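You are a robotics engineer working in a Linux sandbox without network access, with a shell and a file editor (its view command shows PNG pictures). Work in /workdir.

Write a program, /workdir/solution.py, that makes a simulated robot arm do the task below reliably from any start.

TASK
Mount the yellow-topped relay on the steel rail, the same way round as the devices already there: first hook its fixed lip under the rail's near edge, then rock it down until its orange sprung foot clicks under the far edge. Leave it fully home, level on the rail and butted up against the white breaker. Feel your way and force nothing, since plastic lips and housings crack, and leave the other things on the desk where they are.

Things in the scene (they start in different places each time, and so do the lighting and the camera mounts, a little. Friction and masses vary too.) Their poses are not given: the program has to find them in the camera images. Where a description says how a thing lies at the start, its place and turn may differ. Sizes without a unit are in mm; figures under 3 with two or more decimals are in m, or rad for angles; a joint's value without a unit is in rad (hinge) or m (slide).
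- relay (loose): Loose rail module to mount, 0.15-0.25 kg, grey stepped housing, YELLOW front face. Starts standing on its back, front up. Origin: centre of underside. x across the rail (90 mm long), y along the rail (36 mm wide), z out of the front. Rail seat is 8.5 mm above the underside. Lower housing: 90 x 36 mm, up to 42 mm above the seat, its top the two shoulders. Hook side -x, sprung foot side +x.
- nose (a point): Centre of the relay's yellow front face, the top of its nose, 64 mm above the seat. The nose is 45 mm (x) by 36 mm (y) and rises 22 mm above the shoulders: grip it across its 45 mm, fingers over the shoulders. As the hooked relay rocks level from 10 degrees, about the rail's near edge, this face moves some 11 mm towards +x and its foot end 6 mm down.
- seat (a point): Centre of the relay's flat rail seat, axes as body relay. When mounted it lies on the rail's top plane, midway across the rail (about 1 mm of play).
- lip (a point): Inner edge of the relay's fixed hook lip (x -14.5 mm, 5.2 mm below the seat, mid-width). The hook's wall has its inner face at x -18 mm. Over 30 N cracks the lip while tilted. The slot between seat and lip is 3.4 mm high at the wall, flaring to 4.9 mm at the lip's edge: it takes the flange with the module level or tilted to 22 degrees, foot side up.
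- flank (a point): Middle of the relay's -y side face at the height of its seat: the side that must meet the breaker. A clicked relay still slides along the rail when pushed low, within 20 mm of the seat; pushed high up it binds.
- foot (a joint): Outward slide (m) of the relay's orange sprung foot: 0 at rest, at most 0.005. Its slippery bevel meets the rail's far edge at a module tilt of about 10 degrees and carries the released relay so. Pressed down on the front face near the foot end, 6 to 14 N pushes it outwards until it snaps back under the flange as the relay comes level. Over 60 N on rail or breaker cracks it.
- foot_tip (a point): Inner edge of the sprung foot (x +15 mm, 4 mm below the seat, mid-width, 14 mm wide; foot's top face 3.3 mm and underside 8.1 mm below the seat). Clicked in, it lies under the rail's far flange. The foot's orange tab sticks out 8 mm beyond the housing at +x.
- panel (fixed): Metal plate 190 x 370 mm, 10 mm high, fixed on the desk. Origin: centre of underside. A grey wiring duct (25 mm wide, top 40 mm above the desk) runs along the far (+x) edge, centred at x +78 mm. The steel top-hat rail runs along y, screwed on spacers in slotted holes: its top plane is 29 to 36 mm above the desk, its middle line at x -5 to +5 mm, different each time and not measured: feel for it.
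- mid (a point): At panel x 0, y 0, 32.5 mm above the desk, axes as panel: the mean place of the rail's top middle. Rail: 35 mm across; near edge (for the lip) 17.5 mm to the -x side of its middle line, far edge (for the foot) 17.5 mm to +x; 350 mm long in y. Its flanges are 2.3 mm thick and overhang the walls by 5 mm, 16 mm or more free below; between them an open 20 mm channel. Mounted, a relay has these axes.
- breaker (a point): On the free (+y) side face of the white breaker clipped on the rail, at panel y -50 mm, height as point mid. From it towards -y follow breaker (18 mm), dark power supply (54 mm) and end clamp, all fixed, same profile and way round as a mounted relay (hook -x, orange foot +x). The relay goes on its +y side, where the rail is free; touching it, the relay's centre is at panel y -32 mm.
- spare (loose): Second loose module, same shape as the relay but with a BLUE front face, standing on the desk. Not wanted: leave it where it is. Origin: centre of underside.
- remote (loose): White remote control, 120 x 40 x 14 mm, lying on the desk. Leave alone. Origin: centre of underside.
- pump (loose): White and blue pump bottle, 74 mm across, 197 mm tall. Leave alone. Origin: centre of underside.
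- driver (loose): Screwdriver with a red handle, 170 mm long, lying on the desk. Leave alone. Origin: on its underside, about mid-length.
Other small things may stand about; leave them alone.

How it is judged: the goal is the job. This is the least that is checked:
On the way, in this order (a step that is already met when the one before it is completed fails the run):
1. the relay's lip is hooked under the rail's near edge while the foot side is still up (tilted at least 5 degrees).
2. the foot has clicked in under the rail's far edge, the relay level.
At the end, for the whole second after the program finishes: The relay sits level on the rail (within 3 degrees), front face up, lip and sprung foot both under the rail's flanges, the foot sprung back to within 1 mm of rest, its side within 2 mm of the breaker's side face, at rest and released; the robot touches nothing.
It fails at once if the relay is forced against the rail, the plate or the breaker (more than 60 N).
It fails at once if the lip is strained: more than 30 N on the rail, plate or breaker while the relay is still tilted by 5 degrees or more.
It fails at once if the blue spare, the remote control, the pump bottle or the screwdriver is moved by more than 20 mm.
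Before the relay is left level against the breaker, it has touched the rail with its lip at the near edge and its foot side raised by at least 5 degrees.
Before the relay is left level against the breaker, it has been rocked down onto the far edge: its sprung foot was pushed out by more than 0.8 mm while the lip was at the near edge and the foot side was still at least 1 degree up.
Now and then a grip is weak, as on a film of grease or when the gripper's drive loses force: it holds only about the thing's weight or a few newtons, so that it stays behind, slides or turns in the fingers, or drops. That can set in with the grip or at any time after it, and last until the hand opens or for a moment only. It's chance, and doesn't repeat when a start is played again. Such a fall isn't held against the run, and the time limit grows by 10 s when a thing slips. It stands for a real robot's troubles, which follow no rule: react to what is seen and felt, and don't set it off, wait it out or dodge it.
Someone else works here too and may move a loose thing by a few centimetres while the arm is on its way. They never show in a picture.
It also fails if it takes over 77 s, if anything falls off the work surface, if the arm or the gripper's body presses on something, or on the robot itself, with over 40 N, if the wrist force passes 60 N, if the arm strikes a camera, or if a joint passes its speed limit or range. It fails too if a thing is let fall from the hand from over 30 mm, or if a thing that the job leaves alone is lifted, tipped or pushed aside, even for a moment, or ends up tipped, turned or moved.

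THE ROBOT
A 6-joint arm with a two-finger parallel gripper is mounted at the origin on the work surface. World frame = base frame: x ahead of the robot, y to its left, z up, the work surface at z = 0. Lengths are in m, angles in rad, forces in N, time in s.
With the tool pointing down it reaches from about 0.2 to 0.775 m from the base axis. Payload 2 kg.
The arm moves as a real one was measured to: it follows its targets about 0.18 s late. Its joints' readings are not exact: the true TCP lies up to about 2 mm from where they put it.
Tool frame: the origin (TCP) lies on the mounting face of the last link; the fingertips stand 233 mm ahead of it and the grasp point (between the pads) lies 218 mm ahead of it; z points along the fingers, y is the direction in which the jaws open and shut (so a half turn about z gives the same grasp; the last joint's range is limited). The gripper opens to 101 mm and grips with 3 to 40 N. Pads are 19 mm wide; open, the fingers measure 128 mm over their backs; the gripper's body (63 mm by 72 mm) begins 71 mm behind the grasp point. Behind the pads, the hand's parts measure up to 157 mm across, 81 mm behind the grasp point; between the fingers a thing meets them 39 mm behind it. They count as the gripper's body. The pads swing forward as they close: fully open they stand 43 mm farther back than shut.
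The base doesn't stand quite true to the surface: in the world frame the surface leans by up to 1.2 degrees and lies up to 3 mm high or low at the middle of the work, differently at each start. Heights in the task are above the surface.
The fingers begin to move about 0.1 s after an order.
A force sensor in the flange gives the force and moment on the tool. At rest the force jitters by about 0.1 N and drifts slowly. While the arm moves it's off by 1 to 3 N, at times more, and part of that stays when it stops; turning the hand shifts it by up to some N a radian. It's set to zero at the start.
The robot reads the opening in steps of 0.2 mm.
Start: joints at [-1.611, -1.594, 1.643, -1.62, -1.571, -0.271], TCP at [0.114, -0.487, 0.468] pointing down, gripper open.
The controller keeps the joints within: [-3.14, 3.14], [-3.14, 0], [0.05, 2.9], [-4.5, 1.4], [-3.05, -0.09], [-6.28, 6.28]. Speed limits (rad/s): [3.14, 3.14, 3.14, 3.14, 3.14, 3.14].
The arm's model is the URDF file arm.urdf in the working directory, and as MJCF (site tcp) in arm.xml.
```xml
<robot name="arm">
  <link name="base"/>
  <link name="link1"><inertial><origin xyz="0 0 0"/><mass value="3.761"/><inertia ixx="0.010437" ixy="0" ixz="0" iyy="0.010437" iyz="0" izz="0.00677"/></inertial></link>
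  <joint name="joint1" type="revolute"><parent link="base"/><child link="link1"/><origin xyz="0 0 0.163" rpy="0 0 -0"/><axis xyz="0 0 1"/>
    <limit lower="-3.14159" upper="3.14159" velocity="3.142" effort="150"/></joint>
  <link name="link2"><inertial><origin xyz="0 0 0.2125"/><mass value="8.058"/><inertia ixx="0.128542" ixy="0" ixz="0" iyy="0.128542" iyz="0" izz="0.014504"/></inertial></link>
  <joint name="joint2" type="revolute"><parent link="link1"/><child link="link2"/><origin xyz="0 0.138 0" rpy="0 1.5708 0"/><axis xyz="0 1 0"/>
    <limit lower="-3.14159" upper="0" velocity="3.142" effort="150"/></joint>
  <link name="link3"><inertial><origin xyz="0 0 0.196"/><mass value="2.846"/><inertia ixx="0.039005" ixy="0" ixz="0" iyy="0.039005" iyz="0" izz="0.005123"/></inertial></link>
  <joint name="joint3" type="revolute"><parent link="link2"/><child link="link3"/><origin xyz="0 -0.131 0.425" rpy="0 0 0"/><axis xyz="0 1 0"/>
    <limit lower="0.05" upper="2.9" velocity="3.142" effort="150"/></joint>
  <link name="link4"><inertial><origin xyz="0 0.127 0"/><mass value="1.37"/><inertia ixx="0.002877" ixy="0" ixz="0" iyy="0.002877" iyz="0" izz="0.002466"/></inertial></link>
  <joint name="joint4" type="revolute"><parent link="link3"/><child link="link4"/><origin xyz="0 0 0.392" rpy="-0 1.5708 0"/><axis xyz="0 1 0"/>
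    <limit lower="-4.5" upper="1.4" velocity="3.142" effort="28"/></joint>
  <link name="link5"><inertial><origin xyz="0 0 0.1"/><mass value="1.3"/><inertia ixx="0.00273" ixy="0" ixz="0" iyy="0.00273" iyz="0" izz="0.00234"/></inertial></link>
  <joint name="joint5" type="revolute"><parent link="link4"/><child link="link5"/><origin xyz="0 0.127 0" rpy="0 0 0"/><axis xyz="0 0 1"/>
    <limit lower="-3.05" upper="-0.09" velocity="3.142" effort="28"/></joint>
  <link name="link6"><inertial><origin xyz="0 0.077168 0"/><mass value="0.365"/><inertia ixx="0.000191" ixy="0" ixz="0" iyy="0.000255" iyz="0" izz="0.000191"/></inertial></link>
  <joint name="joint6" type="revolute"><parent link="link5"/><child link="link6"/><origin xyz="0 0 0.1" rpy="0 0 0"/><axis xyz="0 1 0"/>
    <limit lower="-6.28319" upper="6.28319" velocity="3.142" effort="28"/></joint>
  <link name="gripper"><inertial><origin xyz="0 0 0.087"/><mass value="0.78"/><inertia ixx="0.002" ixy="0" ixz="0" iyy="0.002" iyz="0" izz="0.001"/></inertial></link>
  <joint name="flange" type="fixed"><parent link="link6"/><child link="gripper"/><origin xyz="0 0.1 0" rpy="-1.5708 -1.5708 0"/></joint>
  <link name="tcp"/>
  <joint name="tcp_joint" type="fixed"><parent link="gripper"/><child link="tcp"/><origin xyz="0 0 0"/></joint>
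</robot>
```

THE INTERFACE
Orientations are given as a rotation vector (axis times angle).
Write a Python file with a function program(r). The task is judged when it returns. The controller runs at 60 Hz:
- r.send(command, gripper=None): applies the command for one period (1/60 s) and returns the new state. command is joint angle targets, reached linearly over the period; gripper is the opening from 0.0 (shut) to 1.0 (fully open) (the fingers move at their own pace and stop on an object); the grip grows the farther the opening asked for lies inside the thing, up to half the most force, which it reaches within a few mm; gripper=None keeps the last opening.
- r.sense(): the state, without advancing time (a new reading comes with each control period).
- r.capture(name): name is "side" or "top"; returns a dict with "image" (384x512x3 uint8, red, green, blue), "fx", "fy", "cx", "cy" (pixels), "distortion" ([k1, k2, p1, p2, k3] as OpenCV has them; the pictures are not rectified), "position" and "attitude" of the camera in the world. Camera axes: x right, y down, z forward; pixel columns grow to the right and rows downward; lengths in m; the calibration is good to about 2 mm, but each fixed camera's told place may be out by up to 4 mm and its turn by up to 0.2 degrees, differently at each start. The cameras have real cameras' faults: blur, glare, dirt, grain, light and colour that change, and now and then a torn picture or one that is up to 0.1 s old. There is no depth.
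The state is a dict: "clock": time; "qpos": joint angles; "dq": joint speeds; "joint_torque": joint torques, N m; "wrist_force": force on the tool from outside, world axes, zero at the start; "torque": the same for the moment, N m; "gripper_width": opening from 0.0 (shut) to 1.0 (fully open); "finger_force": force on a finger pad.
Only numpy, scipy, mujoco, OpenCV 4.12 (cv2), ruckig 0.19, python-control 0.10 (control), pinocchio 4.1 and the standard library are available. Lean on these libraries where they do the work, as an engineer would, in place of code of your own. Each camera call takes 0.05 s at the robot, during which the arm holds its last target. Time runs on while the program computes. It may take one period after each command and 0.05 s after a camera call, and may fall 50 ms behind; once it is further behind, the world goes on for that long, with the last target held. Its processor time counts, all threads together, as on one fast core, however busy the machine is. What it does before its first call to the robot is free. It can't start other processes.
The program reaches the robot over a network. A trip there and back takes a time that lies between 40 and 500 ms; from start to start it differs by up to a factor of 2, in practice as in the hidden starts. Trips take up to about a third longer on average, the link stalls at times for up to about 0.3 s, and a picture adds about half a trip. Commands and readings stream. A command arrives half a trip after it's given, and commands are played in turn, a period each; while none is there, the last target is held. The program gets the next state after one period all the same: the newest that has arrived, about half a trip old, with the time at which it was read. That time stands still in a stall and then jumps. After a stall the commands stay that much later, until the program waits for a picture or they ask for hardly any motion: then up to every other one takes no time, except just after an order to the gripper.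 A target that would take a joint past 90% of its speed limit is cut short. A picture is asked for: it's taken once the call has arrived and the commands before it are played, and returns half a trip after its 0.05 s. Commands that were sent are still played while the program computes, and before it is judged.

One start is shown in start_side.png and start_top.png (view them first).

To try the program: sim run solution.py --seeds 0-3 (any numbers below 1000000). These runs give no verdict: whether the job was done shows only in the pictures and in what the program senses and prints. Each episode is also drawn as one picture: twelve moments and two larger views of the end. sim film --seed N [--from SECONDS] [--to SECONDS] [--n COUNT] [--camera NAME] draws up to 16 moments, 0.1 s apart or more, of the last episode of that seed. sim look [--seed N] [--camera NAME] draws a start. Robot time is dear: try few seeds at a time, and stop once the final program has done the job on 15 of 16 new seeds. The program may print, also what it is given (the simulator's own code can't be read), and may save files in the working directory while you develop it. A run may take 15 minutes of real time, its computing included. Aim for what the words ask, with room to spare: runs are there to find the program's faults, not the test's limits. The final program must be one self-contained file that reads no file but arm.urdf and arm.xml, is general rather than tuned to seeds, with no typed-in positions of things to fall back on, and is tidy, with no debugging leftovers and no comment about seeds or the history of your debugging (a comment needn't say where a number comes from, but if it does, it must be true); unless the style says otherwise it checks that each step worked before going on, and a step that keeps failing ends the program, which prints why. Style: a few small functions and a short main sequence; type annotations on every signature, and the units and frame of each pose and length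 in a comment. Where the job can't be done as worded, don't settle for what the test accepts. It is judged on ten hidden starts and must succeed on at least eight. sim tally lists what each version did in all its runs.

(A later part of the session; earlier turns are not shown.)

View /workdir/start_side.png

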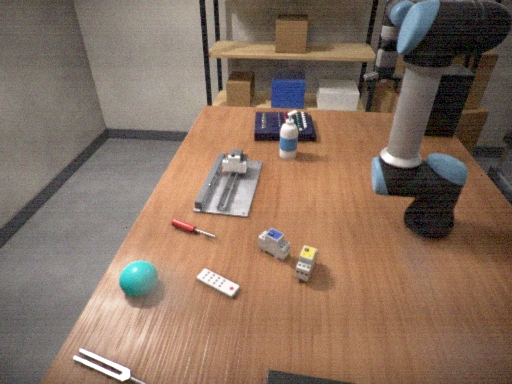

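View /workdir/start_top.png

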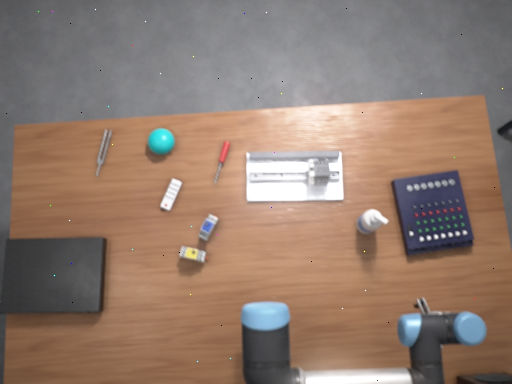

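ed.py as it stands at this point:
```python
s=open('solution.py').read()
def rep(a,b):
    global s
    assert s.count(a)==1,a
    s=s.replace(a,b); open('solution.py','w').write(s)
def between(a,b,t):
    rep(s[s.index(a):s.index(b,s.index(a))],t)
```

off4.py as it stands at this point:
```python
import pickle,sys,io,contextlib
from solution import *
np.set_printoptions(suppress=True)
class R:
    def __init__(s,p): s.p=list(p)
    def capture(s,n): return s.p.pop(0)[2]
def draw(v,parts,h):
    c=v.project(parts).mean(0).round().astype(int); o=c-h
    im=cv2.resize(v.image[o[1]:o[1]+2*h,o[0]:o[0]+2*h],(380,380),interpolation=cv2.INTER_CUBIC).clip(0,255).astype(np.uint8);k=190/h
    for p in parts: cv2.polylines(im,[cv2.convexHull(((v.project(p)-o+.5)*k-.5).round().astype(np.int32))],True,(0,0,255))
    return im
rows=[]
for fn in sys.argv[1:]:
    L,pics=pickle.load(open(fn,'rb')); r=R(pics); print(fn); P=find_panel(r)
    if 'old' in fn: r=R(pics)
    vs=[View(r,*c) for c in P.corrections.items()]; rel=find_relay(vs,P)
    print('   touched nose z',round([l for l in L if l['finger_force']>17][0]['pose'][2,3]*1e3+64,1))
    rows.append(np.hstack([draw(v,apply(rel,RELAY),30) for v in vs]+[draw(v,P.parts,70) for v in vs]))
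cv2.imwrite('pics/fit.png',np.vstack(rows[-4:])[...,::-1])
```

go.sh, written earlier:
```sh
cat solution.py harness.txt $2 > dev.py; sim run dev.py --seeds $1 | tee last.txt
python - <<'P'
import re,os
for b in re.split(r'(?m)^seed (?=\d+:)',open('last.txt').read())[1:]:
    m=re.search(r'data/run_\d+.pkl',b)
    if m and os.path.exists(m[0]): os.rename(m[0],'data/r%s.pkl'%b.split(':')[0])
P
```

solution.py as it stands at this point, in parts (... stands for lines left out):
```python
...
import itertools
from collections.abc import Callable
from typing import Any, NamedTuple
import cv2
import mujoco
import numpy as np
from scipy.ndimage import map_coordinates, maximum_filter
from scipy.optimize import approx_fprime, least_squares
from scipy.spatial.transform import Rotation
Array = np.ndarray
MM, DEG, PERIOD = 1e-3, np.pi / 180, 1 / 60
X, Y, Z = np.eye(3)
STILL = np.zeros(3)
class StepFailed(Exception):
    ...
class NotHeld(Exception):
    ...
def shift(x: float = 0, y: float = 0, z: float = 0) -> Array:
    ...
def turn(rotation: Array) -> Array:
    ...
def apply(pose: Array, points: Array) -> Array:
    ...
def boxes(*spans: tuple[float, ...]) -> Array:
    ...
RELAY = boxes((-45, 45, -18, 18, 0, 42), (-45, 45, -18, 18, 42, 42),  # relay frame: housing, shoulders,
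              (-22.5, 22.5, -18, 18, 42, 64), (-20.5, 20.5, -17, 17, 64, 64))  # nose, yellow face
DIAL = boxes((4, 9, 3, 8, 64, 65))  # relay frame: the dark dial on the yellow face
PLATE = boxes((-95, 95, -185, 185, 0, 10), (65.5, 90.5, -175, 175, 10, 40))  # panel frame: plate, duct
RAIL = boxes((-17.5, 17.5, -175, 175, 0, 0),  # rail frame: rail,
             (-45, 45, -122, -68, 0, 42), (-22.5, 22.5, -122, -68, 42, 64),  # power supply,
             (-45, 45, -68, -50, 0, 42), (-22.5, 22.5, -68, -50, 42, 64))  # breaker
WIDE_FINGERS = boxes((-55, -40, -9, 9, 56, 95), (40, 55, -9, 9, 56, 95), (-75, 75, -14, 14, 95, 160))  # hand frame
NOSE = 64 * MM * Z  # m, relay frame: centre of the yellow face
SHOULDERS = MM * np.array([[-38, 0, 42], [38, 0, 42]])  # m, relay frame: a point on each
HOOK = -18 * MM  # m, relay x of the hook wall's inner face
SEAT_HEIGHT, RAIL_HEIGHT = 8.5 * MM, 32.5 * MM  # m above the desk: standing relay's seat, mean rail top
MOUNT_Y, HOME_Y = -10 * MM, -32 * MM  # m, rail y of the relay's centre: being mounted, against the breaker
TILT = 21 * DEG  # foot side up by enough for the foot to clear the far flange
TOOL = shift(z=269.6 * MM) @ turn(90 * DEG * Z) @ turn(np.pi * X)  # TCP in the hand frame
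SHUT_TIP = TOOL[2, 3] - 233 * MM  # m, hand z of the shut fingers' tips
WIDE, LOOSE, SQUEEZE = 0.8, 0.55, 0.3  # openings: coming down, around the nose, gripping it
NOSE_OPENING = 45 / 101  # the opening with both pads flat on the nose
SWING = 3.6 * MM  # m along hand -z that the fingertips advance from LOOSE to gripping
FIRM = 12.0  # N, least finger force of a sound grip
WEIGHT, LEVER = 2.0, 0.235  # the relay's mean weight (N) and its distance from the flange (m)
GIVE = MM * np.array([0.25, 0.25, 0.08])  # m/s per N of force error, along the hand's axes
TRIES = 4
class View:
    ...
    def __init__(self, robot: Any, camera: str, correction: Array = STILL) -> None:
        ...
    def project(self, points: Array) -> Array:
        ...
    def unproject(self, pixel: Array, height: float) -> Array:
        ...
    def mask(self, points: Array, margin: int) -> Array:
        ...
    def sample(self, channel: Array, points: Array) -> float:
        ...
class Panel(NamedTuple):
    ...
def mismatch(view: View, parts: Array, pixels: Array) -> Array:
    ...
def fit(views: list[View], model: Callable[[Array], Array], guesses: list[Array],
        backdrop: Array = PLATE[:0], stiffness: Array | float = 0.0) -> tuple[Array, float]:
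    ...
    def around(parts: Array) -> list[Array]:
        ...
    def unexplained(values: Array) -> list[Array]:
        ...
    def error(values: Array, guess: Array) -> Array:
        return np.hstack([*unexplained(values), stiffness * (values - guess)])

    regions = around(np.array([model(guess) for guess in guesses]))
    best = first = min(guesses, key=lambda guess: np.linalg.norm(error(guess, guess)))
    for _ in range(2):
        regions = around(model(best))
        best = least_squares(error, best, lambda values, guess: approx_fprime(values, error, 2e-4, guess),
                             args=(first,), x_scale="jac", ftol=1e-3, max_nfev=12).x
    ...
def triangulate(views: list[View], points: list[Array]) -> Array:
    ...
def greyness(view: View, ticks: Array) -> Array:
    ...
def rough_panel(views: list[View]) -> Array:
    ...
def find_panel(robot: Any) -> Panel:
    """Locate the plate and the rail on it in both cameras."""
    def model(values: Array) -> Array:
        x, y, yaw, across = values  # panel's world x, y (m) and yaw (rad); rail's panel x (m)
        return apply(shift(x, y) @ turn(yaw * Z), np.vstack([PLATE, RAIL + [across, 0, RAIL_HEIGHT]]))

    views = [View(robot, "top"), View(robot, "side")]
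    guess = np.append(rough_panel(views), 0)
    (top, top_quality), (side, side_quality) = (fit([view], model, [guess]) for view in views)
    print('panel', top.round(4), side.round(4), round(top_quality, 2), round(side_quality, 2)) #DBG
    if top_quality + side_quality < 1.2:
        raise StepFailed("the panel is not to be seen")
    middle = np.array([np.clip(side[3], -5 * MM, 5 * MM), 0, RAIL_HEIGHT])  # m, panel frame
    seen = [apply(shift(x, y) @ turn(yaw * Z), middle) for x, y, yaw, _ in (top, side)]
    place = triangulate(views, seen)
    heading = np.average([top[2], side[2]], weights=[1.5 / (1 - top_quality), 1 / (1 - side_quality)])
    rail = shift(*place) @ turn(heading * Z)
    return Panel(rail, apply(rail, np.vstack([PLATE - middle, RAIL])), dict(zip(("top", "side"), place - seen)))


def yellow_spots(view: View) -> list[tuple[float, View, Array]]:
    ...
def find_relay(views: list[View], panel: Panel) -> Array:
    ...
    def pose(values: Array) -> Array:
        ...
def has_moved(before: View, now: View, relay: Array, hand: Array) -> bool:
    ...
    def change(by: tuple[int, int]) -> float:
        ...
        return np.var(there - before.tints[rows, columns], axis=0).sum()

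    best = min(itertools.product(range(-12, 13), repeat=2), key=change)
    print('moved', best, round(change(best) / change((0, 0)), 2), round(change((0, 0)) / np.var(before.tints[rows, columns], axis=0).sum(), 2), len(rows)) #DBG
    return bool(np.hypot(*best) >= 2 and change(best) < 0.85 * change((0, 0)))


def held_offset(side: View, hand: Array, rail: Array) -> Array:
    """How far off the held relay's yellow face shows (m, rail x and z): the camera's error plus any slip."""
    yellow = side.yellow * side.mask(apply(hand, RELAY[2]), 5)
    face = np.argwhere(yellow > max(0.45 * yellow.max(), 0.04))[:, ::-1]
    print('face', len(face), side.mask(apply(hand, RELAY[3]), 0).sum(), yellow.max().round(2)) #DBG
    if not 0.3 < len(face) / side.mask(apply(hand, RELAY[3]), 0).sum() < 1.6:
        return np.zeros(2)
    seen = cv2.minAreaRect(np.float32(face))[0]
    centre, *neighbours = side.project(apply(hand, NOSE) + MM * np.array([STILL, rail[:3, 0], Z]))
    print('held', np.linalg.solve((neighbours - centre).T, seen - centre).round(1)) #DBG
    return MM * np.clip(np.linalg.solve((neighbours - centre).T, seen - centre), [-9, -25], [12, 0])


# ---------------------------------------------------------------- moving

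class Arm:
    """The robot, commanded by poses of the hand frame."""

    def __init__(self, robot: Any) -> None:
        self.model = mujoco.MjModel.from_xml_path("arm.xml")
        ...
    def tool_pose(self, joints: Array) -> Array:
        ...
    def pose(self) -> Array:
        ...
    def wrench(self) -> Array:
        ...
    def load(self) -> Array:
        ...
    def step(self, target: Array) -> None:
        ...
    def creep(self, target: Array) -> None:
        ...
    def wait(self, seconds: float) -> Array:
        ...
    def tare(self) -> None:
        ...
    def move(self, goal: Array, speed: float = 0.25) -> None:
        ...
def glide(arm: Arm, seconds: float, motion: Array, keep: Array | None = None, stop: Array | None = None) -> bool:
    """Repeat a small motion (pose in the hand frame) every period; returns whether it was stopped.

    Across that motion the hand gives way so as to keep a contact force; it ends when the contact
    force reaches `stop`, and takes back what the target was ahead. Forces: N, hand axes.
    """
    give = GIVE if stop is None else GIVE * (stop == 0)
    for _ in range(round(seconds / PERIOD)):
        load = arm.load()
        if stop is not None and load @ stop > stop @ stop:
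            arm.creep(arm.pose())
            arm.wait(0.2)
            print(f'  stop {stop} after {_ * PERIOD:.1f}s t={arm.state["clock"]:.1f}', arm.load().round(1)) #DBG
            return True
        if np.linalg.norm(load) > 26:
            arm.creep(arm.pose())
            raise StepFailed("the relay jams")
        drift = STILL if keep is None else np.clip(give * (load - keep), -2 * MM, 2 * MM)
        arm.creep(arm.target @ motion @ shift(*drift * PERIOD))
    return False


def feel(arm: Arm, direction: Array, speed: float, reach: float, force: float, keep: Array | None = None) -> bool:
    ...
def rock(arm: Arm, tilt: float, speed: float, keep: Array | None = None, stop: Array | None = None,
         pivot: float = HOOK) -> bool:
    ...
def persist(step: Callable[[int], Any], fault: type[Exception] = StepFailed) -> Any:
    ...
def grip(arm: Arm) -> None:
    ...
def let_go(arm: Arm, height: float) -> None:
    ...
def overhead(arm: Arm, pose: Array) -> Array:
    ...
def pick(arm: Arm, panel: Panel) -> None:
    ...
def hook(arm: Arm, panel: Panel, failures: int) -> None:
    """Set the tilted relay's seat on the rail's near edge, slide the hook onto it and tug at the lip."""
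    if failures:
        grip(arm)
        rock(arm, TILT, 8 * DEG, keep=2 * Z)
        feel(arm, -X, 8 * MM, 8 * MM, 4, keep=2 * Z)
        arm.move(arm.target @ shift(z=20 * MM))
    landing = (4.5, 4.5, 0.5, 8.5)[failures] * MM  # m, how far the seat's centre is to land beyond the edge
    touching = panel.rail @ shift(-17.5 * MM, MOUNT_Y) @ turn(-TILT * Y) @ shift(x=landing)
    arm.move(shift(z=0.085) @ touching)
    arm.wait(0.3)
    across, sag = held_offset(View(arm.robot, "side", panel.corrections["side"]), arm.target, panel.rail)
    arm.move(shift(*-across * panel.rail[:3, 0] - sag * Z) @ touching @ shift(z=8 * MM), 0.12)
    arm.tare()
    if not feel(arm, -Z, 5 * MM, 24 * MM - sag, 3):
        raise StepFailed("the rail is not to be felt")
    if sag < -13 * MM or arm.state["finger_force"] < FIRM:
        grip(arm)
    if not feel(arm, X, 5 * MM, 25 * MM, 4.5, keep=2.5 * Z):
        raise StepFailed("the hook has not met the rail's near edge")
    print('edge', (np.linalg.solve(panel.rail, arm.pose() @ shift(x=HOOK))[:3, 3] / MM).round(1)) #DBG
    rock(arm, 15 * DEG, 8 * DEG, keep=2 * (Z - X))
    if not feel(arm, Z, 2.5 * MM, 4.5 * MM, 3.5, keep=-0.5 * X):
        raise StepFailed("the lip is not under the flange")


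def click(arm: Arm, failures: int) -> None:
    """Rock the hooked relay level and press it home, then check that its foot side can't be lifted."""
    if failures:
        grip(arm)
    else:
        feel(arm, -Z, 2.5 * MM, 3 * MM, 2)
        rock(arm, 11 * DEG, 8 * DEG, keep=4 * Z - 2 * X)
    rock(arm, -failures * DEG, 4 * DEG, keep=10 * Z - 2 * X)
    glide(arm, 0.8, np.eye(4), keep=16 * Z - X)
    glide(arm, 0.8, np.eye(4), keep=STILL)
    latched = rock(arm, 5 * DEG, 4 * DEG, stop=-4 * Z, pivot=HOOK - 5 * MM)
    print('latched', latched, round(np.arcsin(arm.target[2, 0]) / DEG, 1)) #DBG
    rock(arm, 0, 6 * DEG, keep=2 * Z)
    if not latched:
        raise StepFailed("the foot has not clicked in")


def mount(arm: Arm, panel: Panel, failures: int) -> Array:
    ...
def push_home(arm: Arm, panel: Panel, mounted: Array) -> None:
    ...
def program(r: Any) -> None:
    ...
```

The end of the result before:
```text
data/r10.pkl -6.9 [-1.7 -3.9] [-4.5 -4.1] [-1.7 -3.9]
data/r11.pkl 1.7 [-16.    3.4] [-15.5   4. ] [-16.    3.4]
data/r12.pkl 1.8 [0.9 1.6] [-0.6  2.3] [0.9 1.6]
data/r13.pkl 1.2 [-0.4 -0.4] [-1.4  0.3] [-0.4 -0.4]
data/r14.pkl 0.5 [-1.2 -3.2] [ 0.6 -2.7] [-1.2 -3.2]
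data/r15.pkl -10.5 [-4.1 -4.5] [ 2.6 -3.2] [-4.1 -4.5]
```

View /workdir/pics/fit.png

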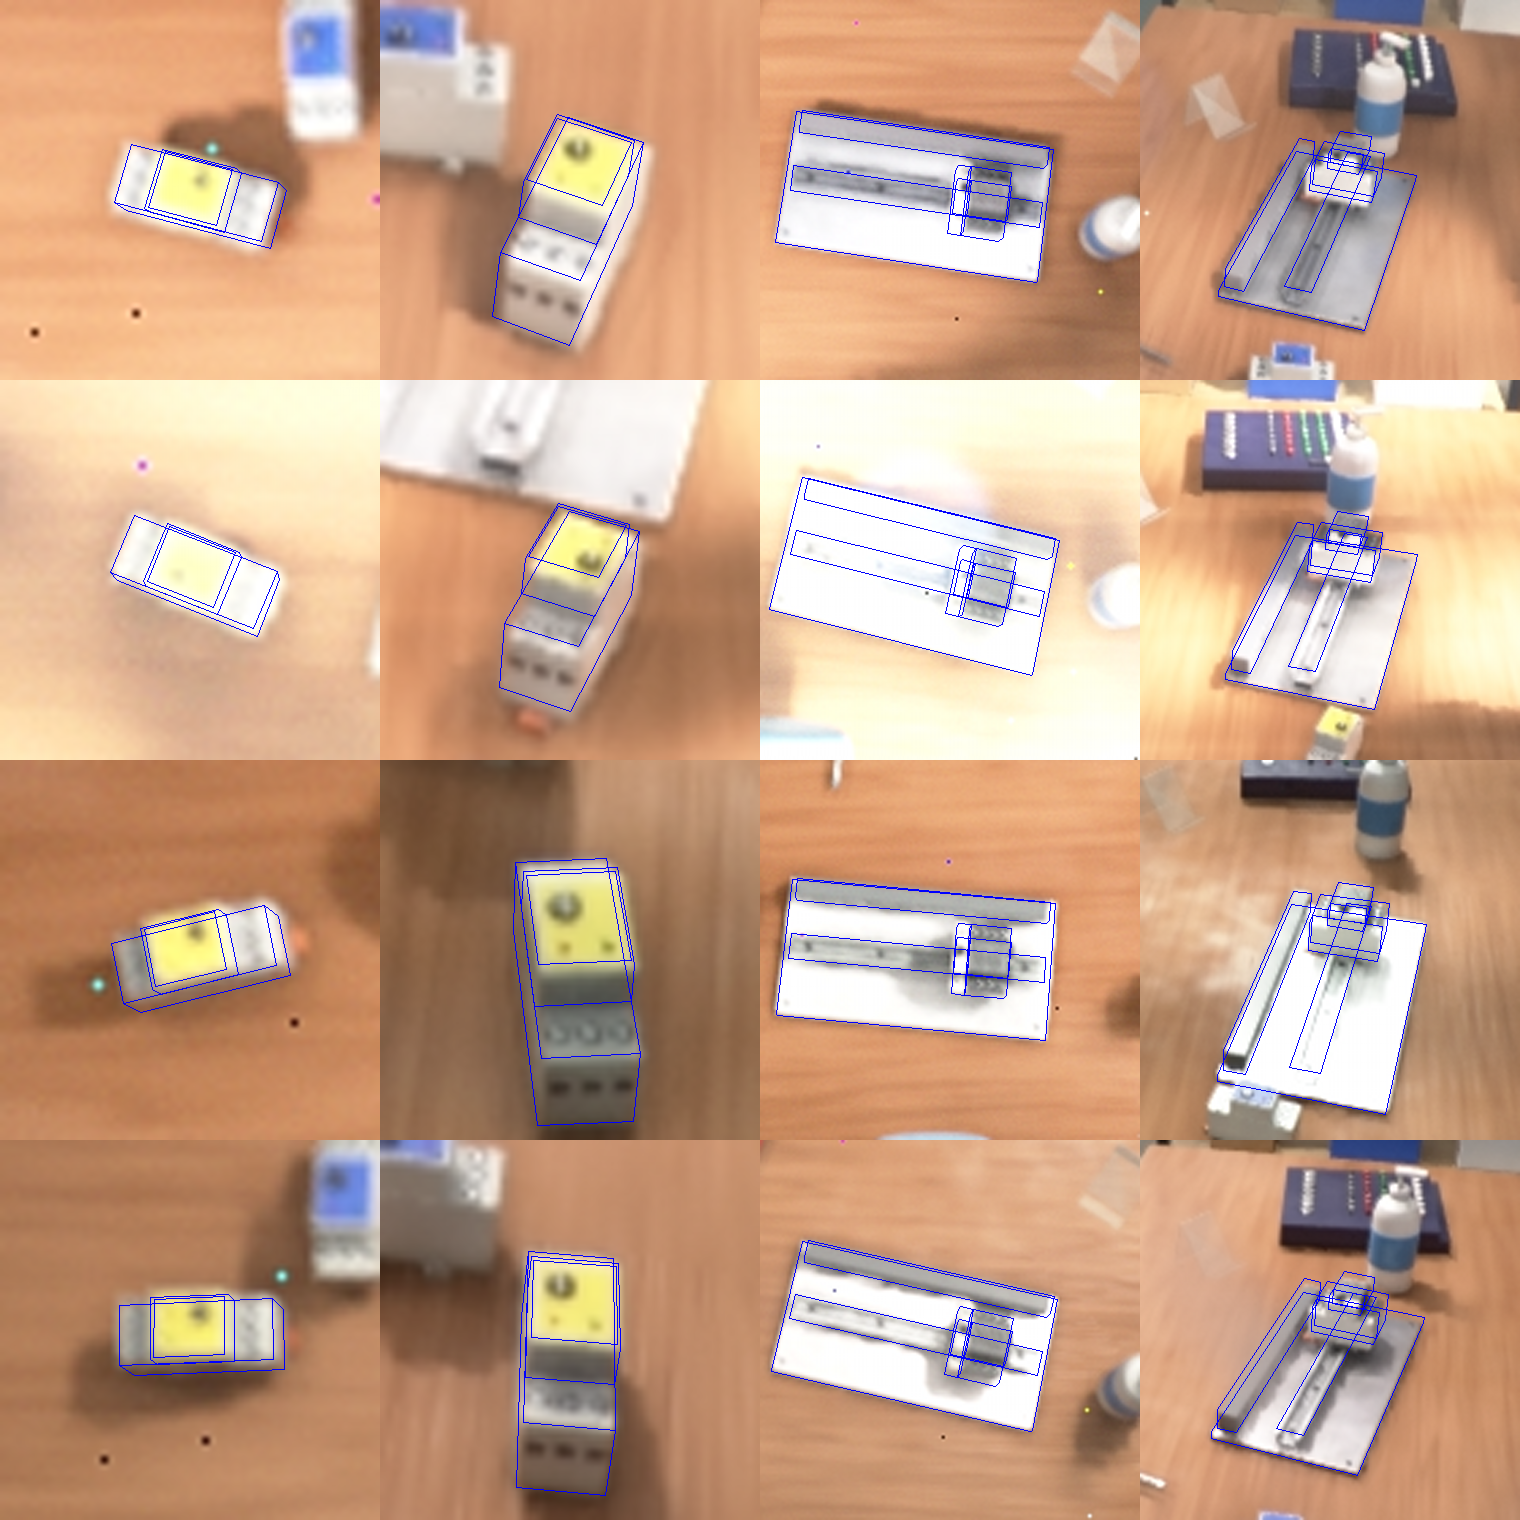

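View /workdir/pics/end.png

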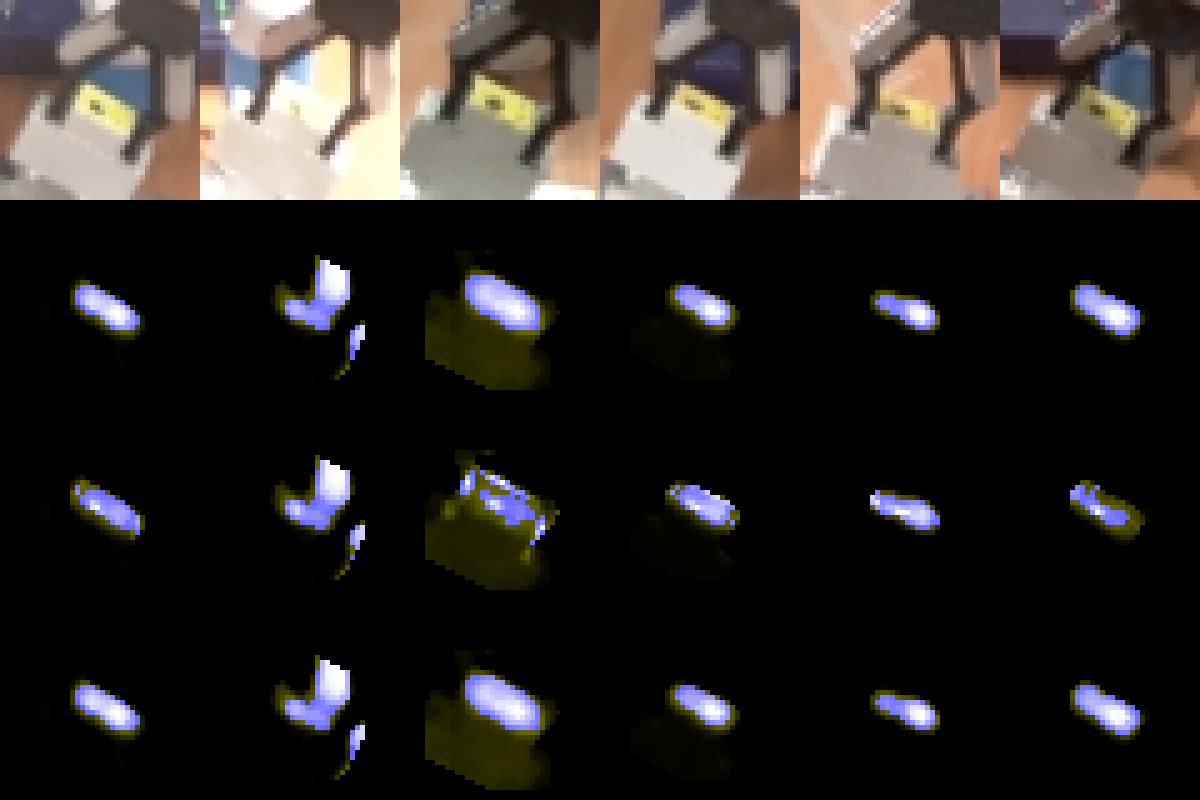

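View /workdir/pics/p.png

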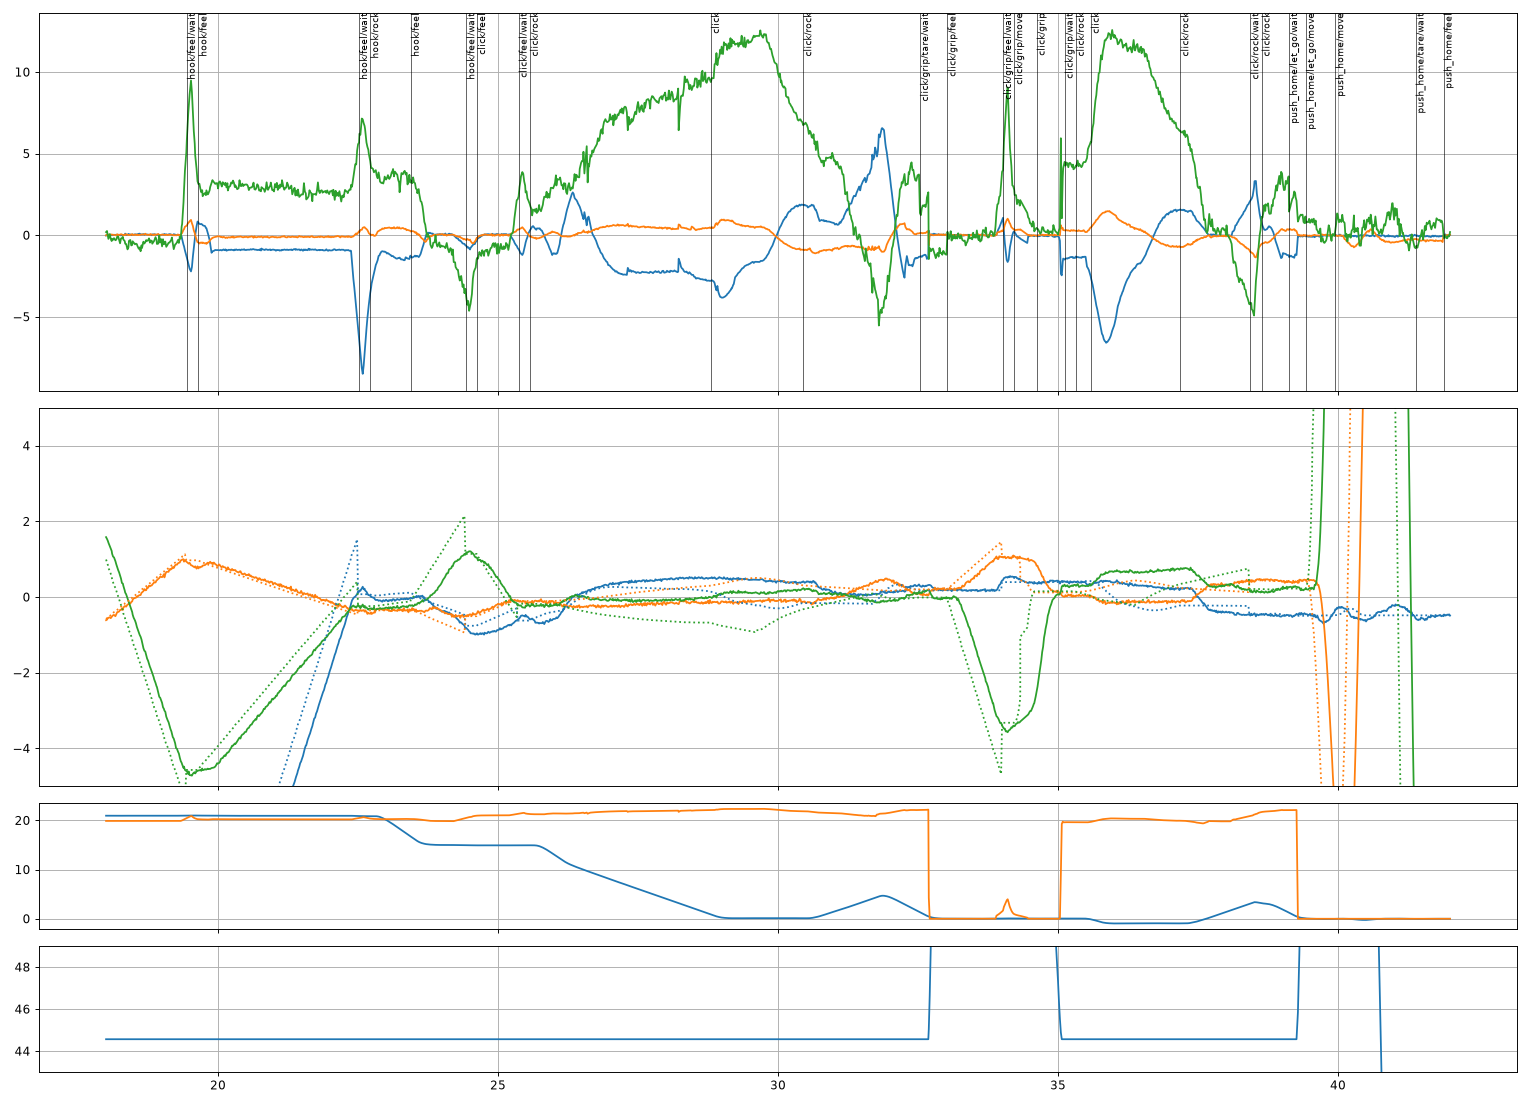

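```bash
cd /workdir; cat > off5.py <<'E'
import pickle,sys,io,contextlib,glob
import solution
from solution import *
np.set_printoptions(suppress=True,precision=1,linewidth=200)
class R:
    def __init__(s,p): s.p=list(p)
    def capture(s,n): return s.p.pop(0)[2]
def model(v): return apply(shift(v[0],v[1])@turn(v[2]*Z),np.vstack([PLATE,RAIL+[v[3],0,RAIL_HEIGHT]]))
rows=[]
for fn in sorted(glob.glob('old/r[0145].pkl')+glob.glob('data/r[0-9]*.pkl')):
    L,pics=pickle.load(open(fn,'rb'))
    with contextlib.redirect_stdout(io.StringIO()):
        P=find_panel(R(pics)); r=R(pics); vs=[View(r,'t'),View(r,'s')]
        k=[k for k in range(0,len(pics),3) if pics[k][0] and L[pics[k][0]-1]['target'][2,0]>.3][0]
        hand=L[pics[k][0]-1]['target']; h=held_offset(View(R(pics[k:]),'side',P.corrections['side']),hand,P.rail)[0]/MM
    e=[l for l in L[pics[k][0]:] if l['target'][2,0]<.3][0]; err=17.5+np.linalg.solve(P.rail,e['pose']@shift(x=HOOK))[0,3]/MM
    g=np.append(rough_panel(vs),0); f=[fit([v],model,[g])[0] for v in vs]
    used=np.clip(f[1][3]/MM,-5,5); row=[used+err,used+err+h,f[0][3]/MM,f[1][3]/MM,(f[0][2]-f[1][2])/DEG*10]
    f2=[]
    for v,p in zip(vs,f):
        px=np.argwhere(v.mask(model(p)[:2],4))[:,::-1]; er=lambda x:mismatch(v,model(x),px)
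        f2.append(least_squares(er,np.r_[p[:3],0],lambda x:approx_fprime(x,er,2e-4),x_scale='jac',loss='cauchy',f_scale=2*er(p).std(),max_nfev=20).x)
    row+=[f2[0][3]/MM,f2[1][3]/MM,(f2[0][2]-f2[1][2])/DEG*10]
    for v,p in zip(vs,f):
        px=np.argwhere(v.mask(model(p)[:1],0)&v.mask(model(p)[3:],4))[:,::-1]
        row.append(min(np.arange(-10,10.1,.5),key=lambda a:np.linalg.norm(mismatch(v,model(np.r_[p[:3],a*MM]),px))))
    print(fn.ljust(13),np.array(row)); rows.append(row)
a=np.array(rows); print('rms vs touch',np.sqrt(((a-a[:,:1])**2).mean(0)),'\nrms vs touch+held',np.sqrt(((a-a[:,1:2])**2).mean(0)),'\nrms',np.sqrt((a**2).mean(0)))
E
OMP_NUM_THREADS=1 python off5.py
```

```text
data/r0.pkl   [3.7 2.9 8.6 5.2 2.9 9.5 4.7 3.2 8.  3. ]
data/r1.pkl   [-1.1 -4.5  3.8 -1.2  0.7  4.2 -1.2  1.4  4.  -3.5]
data/r10.pkl  [ 1.9  0.3  5.6 -9.2 -1.6  6.2 -2.6 -0.5  6.   0. ]
data/r11.pkl  [ -1.8 -10.8   9.5  -0.1  -8.    9.9  -1.3  -7.4   9.5  -3.5]
data/r12.pkl  [-3.8 -3.4 -3.3 -2.  -6.  -5.5 -2.  -4.1  3.5 -5.5]
data/r13.pkl  [-3.5 -4.5 -2.2 -2.3 -1.6 -2.2 -2.6 -1.5 -0.5 -4. ]
data/r14.pkl  [  1.    0.1   5.9   1.5  -0.7 -11.1   1.4  -1.2  10.   -1.5]
data/r15.pkl  [  5.8   2.  -11.1  -4.7  -1.4 -12.4  -2.5  -1.6 -10.    1.5]
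data/r2.pkl   [-2.9  3.8  0.9  2.3 -0.8  1.1  2.4 -0.2  2.   1.5]
data/r3.pkl   [-4.9 -6.9 -6.2 -4.9  1.7 -6.4 -4.9  2.  -2.5 -6. ]
data/r4.pkl   [ 2.   1.6  5.3  1.7 -6.2  5.8  1.4 -7.2  6.  -3.5]
data/r5.pkl   [-3.9 -4.8 -2.3 -3.9 -2.9 -2.4 -4.3 -2.8 -0.5 -4. ]
data/r6.pkl   [ 5.3  3.6 10.1  5.4  2.9 11.   5.6  3.6 10.   5. ]
data/r7.pkl   [-3.  -4.5 -7.7 -0.3  2.7 -8.2 -1.1  3.2  1.5  0. ]
data/r8.pkl   [ 6.1  2.8  6.1  4.4 -4.7  6.6  4.7 -5.   6.5 -0.5]
data/r9.pkl   [-1.4  1.9  7.1  3.7 -3.7  7.7  3.7 -4.6  8.   1. ]
old/r0.pkl    [3.7 2.9 8.6 5.2 2.9 9.5 4.7 3.2 8.  3. ]
old/r1.pkl    [-1.1 -4.5  3.8 -1.2  0.7  4.2 -1.2  1.4  4.  -3.5]
old/r4.pkl    [ 2.   1.6  5.3  1.7 -6.2  5.8  1.4 -7.2  6.  -3.5]
old/r5.pkl    [-3.9 -4.8 -2.3 -3.9 -2.9 -2.4 -4.3 -2.8 -0.5 -4. ]
rms vs touch [0.  3.2 6.  4.  4.8 6.9 2.8 5.1 6.5 3.1] 
rms vs touch+held [3.2 0.  7.  4.  4.8 7.8 3.  5.1 7.7 2.8] 
rms [3.5 4.3 6.4 3.9 3.7 7.3 3.3 3.8 6.3 3.4]
```

```bash
cd /workdir; python - <<'E'
from ed import *
between('def held_offset','# ---------------------------------------------------------------- moving','''def sag(side: View, hand: Array) -> float:
    """How far (m, world z) the held relay's yellow face shows below its place; UNSURE_SAG if it is unclear."""
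    yellow = side.yellow * side.mask(apply(hand, RELAY[2]), 5)
    face = np.argwhere(yellow > max(0.45 * yellow.max(), 0.04))[:, ::-1]
    if not 0.3 < len(face) / side.mask(apply(hand, RELAY[3]), 0).sum() < 1.6:
        return UNSURE_SAG
    centre, *neighbours = side.project(apply(hand, NOSE) + MM * np.array([STILL, side.axes[:, 0], -Z]))
    aside, down = MM * np.linalg.solve((neighbours - centre).T, face.mean(axis=0) - centre)
    print('held', round(aside / MM, 1), round(down / MM, 1)) #DBG
    return max(down, 0) if abs(aside) < 12 * MM else UNSURE_SAG


''')
rep('FIRM = ','UNSURE_SAG = 12 * MM  # m, world z: a sound grip may seem to sag this far, being off centre\nFIRM = ')
between('    landing = ','    print(\'edge\'','''    landing = (2, 2, -4, 8)[failures] * MM  # m, hand x by which the seat's centre is to land beyond the edge
    touching = panel.rail @ shift(-17.5 * MM, MOUNT_Y) @ turn(-TILT * Y) @ shift(x=landing)
    arm.move(shift(z=0.085) @ touching)
    arm.wait(0.3)
    slip = sag(View(arm.robot, "side", panel.corrections["side"]), arm.target)
    arm.move(touching @ shift(z=10 * MM + slip), 0.12)
    arm.tare()
    if not feel(arm, -Z, 5 * MM, 26 * MM + slip, 3):
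        raise StepFailed("the rail is not to be felt")
    if slip > UNSURE_SAG or arm.state["finger_force"] < FIRM:
        grip(arm)
    for _ in range(4):
        if feel(arm, X, 6 * MM, 8.5 * MM, 4.5, keep=2.5 * Z):
            break
        if arm.load()[2] < 1.2:  # it had landed on its foot, which has now slid off the flange
            feel(arm, -Z, 4 * MM, 10 * MM, 3)
    else:
        raise StepFailed("the hook has not met the rail's near edge")
''')
rep('''    glide(arm, 0.8, np.eye(4), keep=STILL)
    latched = rock(arm, 5 * DEG''','''    arm.relax()
    glide(arm, 0.3, np.eye(4), keep=STILL)
    latched = rock(arm, 6 * DEG''')
rep('''            arm.creep(arm.pose())
            arm.wait(0.2)
''','''            arm.relax()
''')
rep('''            arm.creep(arm.pose())
            raise''','''            arm.relax()
            raise''')
rep('''    def tare(''','''    def relax(self) -> None:
        """Take the target back to where the hand is, which unloads a contact."""
        self.creep(self.pose())
        self.wait(0.2)

    def tare(''')
rep("reaches `stop`, and takes back what the target was ahead.","reaches `stop`.")
rep('''args=(first,), x_scale="jac", ftol=1e-3, max_nfev=12).x''','''args=(first,), loss="cauchy", f_scale=2 * error(best, first).std(),
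                             x_scale="jac", ftol=1e-3, max_nfev=15).x''')
E
OMP_NUM_THREADS=1 python off4.py old/r[0145].pkl data/r[236789].pkl data/r1?.pkl | paste - - - - | sed 's/  */ /g'
```

```text
old/r0.pkl	panel [ 0.5711 -0.0229 -0.2126 0.0091] [ 0.5666 -0.0254 -0.2183 0.0047] 0.91 0.83	relay [548.7, 237.1, 75.2, 1.9, 2.6, 137.8] 0.9 yellow 0.66 0.01 dial 1.30	 touched nose z 78.8
old/r1.pkl	panel [ 0.5635 -0.0639 0.1988 0.0042] [ 0.5683 -0.0774 0.1962 -0.001 ] 0.96 0.95	relay [431.9, 256.0, 73.5, 2.0, 3.6, 99.3] 0.91 yellow 0.70 0.00 dial 0.76	 touched nose z 75.7
old/r4.pkl	panel [ 0.5162 -0.1106 -0.1921 0.0058] [ 0.5218 -0.1157 -0.1795 0.0019] 0.96 0.89	relay [543.6, 159.8, 67.2, -1.0, 2.7, 161.5] 0.92 yellow 0.63 0.04 dial 0.66	 touched nose z 76.7
old/r5.pkl	panel [ 0.5376 -0.1577 -0.1007 -0.0023] [ 0.5406 -0.1634 -0.0957 -0.0038] 0.95 0.91	relay [399.6, 171.4, 73.7, 3.6, 0.6, 139.8] 0.91 yellow 0.36 0.00 dial 0.93	 touched nose z 75.6
data/r2.pkl	panel [ 0.5246 -0.1094 -0.1814 0.0012] [ 0.5245 -0.1085 -0.181 0.0028] 0.95 0.95	relay [493.1, 298.3, 72.7, 2.5, -2.6, 76.4] 0.91 yellow 0.71 0.03 dial 0.66	 touched nose z 76.8
data/r3.pkl	panel [ 0.4772 -0.0654 0.0385 -0.006 ] [ 0.4782 -0.0649 0.0351 -0.005 ] 0.96 0.93	relay [571.2, 264.1, 69.7, 2.3, -1.2, 32.8] 0.9 yellow 0.65 0.04 dial 0.74	 touched nose z 72.3
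data/r6.pkl	panel [ 0.5502 -0.1059 -0.0498 0.0106] [ 0.5518 -0.1132 -0.0561 0.0058] 0.94 0.97	relay [389.7, 322.4, 69.9, 0.3, 2.3, 136.8] 0.88 yellow 0.70 0.00 dial 0.63	 touched nose z 80.3
data/r7.pkl	panel [ 0.546 -0.1621 -0.2139 -0.008 ] [ 0.548 -0.1676 -0.2203 0.0001] 0.96 0.88	relay [480.0, 262.9, 69.2, 3.6, -2.5, 84.8] 0.91 yellow 0.61 0.04 dial 1.19	 touched nose z 67.9
data/r8.pkl	panel [ 0.5134 -0.0719 0.1208 0.0065] [ 0.5111 -0.0788 0.1306 0.0046] 0.95 0.81	relay [366.9, 295.0, 73.0, -1.7, 1.6, 48.0] 0.94 yellow 0.63 0.01 dial 1.45	 touched nose z 74.0
data/r9.pkl	panel [ 0.4883 -0.2029 0.1182 0.0074] [ 0.488 -0.2008 0.1261 0.0036] 0.89 0.89	relay [481.5, 409.2, 71.4, 1.6, 2.5, 84.9] 0.94 yellow 0.38 0.00 dial 1.17	 touched nose z 71.7
data/r10.pkl	panel [ 0.5346 -0.1509 -0.1569 0.0062] [ 0.5354 -0.1545 -0.156 -0.0055] 0.96 0.85	relay [466.3, 252.0, 71.2, 4.7, 4.2, 74.4] 0.92 yellow 0.69 0.00 dial 1.27	 touched nose z 78.6
data/r11.pkl	panel [ 0.4092 -0.1727 -0.2141 0.0103] [ 0.4204 -0.1785 -0.2005 -0.0013] 0.66 0.73	relay [413.2, 129.7, 65.4, -1.0, 1.1, 70.8] 0.93 yellow 0.51 0.02 dial 0.83	 touched nose z 68.0
data/r12.pkl	panel [ 0.4518 -0.0001 -0.1417 -0.0049] [ 0.4548 -0.0005 -0.1346 -0.0015] 0.94 0.8	relay [461.1, 413.3, 69.9, -2.6, -0.6, 101.3] 0.9 yellow 0.74 0.04 dial 1.39	 touched nose z 69.0
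data/r13.pkl	panel [ 0.6039 -0.1775 -0.1066 -0.0019] [ 0.5991 -0.1839 -0.104 -0.0023] 0.95 0.96	relay [508.2, 267.7, 72.4, 1.5, 2.4, 56.4] 0.77 yellow 0.67 0.02 dial 0.72	 touched nose z 76.0
data/r14.pkl	panel [ 0.662 -0.0556 0.1632 0.0056] [ 0.6666 -0.0593 0.1643 0.0014] 0.86 0.93	relay [474.3, 398.3, 68.7, -0.2, -1.4, 81.5] 0.88 yellow 0.65 0.03 dial 1.51	 touched nose z 69.1
data/r15.pkl	panel [ 0.5141 -0.1433 -0.203 -0.0115] [ 0.5144 -0.146 -0.2004 -0.0045] 0.96 0.83	relay [451.0, 316.0, 71.9, 0.3, -2.4, 93.8] 0.92 yellow 0.73 0.03 dial 1.50	 touched nose z 75.5
```

```bash
cd /workdir; python - <<'E'
from ed import *
rep('''args=(first,), loss="cauchy", f_scale=2 * error(best, first).std(),
                             x_scale="jac", ftol=1e-3, max_nfev=15).x''','''args=(first,), x_scale="jac", ftol=1e-3, max_nfev=12).x''')
between('    middle = np.array','    place =','''    seen = [np.array([x, y, RAIL_HEIGHT]) for x, y, _, _ in (top, side)]
''')
rep('PLATE - middle','PLATE - RAIL_HEIGHT * Z')
rep('"""Locate the plate and the rail on it in both cameras."""','"""Locate the plate in both cameras, and by it the rail\'s mean place; the rest is left to touch."""')
E
for k in 11 -11; do cat > inj.txt <<E
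_fp=find_panel
def find_panel(r):
    p=_fp(r); return p._replace(rail=p.rail@shift(x=($k+1)*MM))
E
sh go.sh 14 inj.txt | grep -v -e drawn -e data/ -e panel; done
cat > weak.txt <<'E'
_send=_Rec.send
def _weak(s,q,g=None):
    st=s.__dict__.setdefault('st',0)
    if st==0 and s.log and WHEN(s.log[-1]): s.st=1; s.n=0; print('>> injected',s.log[-1]['clock'])
    if s.st==1:
        s.n+=1
        if g>=LOOSE or s.n>FRAMES: s.st=2
        else: g=G
    return _send(s,q,g)
_Rec.send=_weak
E
(cat weak.txt; echo "WHEN=lambda l:l['tag']=='pick/move' and l['finger_force']>10
G=.47;FRAMES=50") > inj.txt; sh go.sh 6 inj.txt| grep -v -e drawn -e data/ -e panel
(cat weak.txt; echo "WHEN=lambda l:l['tag']=='hook/tare/wait'
G=.446;FRAMES=5000") > inj.txt; sh go.sh 12 inj.txt| grep -v -e data/ -e panel
```

```text
seed 14: ran (41.82 s, 0.31 s of it while the program computed)
  peaks (forces smoothed over 0.04 s; joint_speed as a share of its limit): {'wrist_N': 12.2, 'joint_speed': 0.67}
  printed:
    relay [474.1, 398.5, 68.5, -0.1, -1.7, 81.5] 0.88 yellow 0.65 0.02 dial 1.52
    moved (0, 0) 1.0 0.02 689
      stop [0. 0. 3.] after 4.3s t=11.1 [ 1.2 -1.   3.8]
    grip 44.6 19.7 [476.3 398.2   5.1] [0.6 0.2 2.8]
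    held 4.2 4.3
      stop [0. 0. 3.] after 2.1s t=20.0 [ 0.5 -0.3  3.6]
      stop [-4.5 -0.  -0. ] after 1.4s t=21.6 [-4.   0.   5.1]
    edge [-28.4 -10.1   0.8]
      stop [-0.  -0.  -3.5] after 1.1s t=23.6 [-0.6 -0.4 -1.6]
      stop [0. 0. 2.] after 0.8s t=24.6 [ 0.2 -0.   2.6]
      stop [-0. -0. -4.] after 1.0s t=30.4 [ 1.2 -0.  -1.1]
    latched True 3.1
      stop [-0.          6.76148078  1.81173332] after 4.7s t=38.6 [-2.   6.5  5.2]
    short 0.6
    The relay is latched on the rail and against the breaker.
    t_end 40.15
1 run
seed 14: ran (46.83 s, 0.31 s of it while the program computed)
  peaks (forces smoothed over 0.04 s; joint_speed as a share of its limit): {'wrist_N': 11.81, 'joint_speed': 0.67}
  printed:
    relay [474.1, 398.5, 68.5, -0.1, -1.7, 81.5] 0.88 yellow 0.65 0.02 dial 1.52
    moved (0, 0) 1.0 0.02 689
      stop [0. 0. 3.] after 4.3s t=11.1 [ 1.2 -1.   3.8]
    grip 44.6 19.7 [476.3 398.2   5.1] [0.6 0.2 2.8]
    held -0.8 6.5
      stop [0. 0. 3.] after 3.2s t=21.1 [1.8 0.2 4. ]
      stop [-4.5 -0.  -0. ] after 0.5s t=26.1 [-4.2  0.2  5. ]
    edge [ -7.8 -10.2   5.2]
      stop [-0.  -0.  -3.5] after 1.1s t=28.2 [-0.4 -0.2 -1.5]
      stop [0. 0. 2.] after 0.9s t=29.3 [-0.   0.1  2.6]
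      stop [-0. -0. -4.] after 1.0s t=35.3 [ 0.5  0.3 -0.8]
    latched True 3.3
      stop [-0.          6.76148078  1.81173332] after 4.6s t=43.4 [-1.5  5.8  3.5]
    short 0.7
    The relay is latched on the rail and against the breaker.
    t_end 45.1667
1 run
seed 6: ran (61.92 s, 0.38 s of it while the program computed)
  peaks (forces smoothed over 0.04 s; joint_speed as a share of its limit): {'wrist_N': 12.91, 'joint_speed': 0.7}
  printed:
    relay [389.8, 322.5, 70.4, -0.2, 1.8, 137.0] 0.89 yellow 0.70 0.00 dial 0.64
    moved (0, 0) 1.0 0.02 1247
      stop [0. 0. 3.] after 2.1s t=9.7 [0.9 1.2 4.7]
    grip 44.7 18.6 [388.6 321.2  16.2] [0.8 0.3 4.3]
    >> injected 11.0
    Trying again: the relay has slipped out of the fingers.
    relay [390.7, 322.0, 70.5, -0.2, 1.8, 137.4] 0.89 yellow 0.71 0.01 dial 0.65
    moved (0, 0) 1.0 0.02 1234
      stop [0. 0. 3.] after 2.1s t=28.3 [1.2 1.3 6. ]
    grip 44.7 18.5 [389.5 320.7  16.3] [0.9 0.6 4.5]
    held 4.7 2.1
      stop [0. 0. 3.] after 2.4s t=37.4 [ 0.1 -0.2  4.5]
      stop [-4.5 -0.  -0. ] after 1.2s t=41.9 [-5.6  0.   6.9]
    edge [-12.  -10.1   3.2]
      stop [-0.  -0.  -3.5] after 1.0s t=44.1 [-0.4 -0.1 -0.8]
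      stop [0. 0. 2.] after 0.9s t=45.2 [-0.3 -0.1  3.7]
      stop [-0. -0. -4.] after 0.7s t=51.1 [ 1.  -0.7 -0.4]
    latched True 2.0
      stop [-0.          6.76148078  1.81173332] after 4.1s t=58.7 [-1.8  7.6  4.6]
    short 4.6
    The relay is latched on the rail and against the breaker.
    t_end 60.1667
1 run
seed 12: ran (62.85 s, 0.47 s of it while the program computed)
  peaks (forces smoothed over 0.04 s; joint_speed as a share of its limit): {'wrist_N': 38.95, 'joint_speed': 0.62}
  printed:
    relay [461.4, 413.3, 69.8, -2.8, -0.9, 101.5] 0.88 yellow 0.74 0.04 dial 1.38
    moved (0, 0) 1.0 0.01 634
      stop [0. 0. 3.] after 4.3s t=11.2 [ 1.1 -1.1  3.1]
    grip 44.7 19.1 [463.7 413.8   5.1] [ 1.1 -0.   4.2]
    held -1.0 -1.9
    >> injected 16.9333
      stop [0. 0. 3.] after 2.3s t=19.9 [0.4 0.3 3.5]
      stop [0. 0. 3.] after 1.1s t=21.8 [-1.9  0.1  5.8]
    grip 47.3 16.3 [436.1  -6.6  31.1] [-27.    1.2  34.2]
    Trying again: the fingers get no firm hold of the relay's nose.
    relay [403.0, -2.4, 85.8, -1.8, -28.4, 171.7] 0.9 yellow 0.72 0.03 dial 1.40
    moved (0, 0) 1.0 0.03 956
      stop [0. 0. 3.] after 2.6s t=34.1 [ 0.4 -0.   0.8]
    grip 45.4 17.8 [431.5  -2.2  34.1] [-1.   0.5  6.2]
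    held -1.9 3.8
      stop [0. 0. 3.] after 1.6s t=40.9 [-1.6 -0.   7.9]
      stop [-4.5 -0.  -0. ] after 0.7s t=43.1 [-4.9 -0.1  7.3]
    edge [-25.1 -10.    4.4]
      stop [-0.  -0.  -3.5] after 0.9s t=45.0 [-0.4  0.3 -2.5]
      stop [0. 0. 2.] after 0.7s t=46.0 [-0.9 -0.1  3.5]
      stop [-0. -0. -4.] after 0.5s t=51.7 [ 1.6 -1.4 -1.9]
    latched True 1.2
      stop [-0.          6.76148078  1.81173332] after 4.8s t=59.6 [-1.   7.1  4. ]
    short -1.1
    The relay is latched on the rail and against the breaker.
    t_end 61.15
seed 12 drawn, picture: /workdir/pics/film_30_12.png
1 run
```

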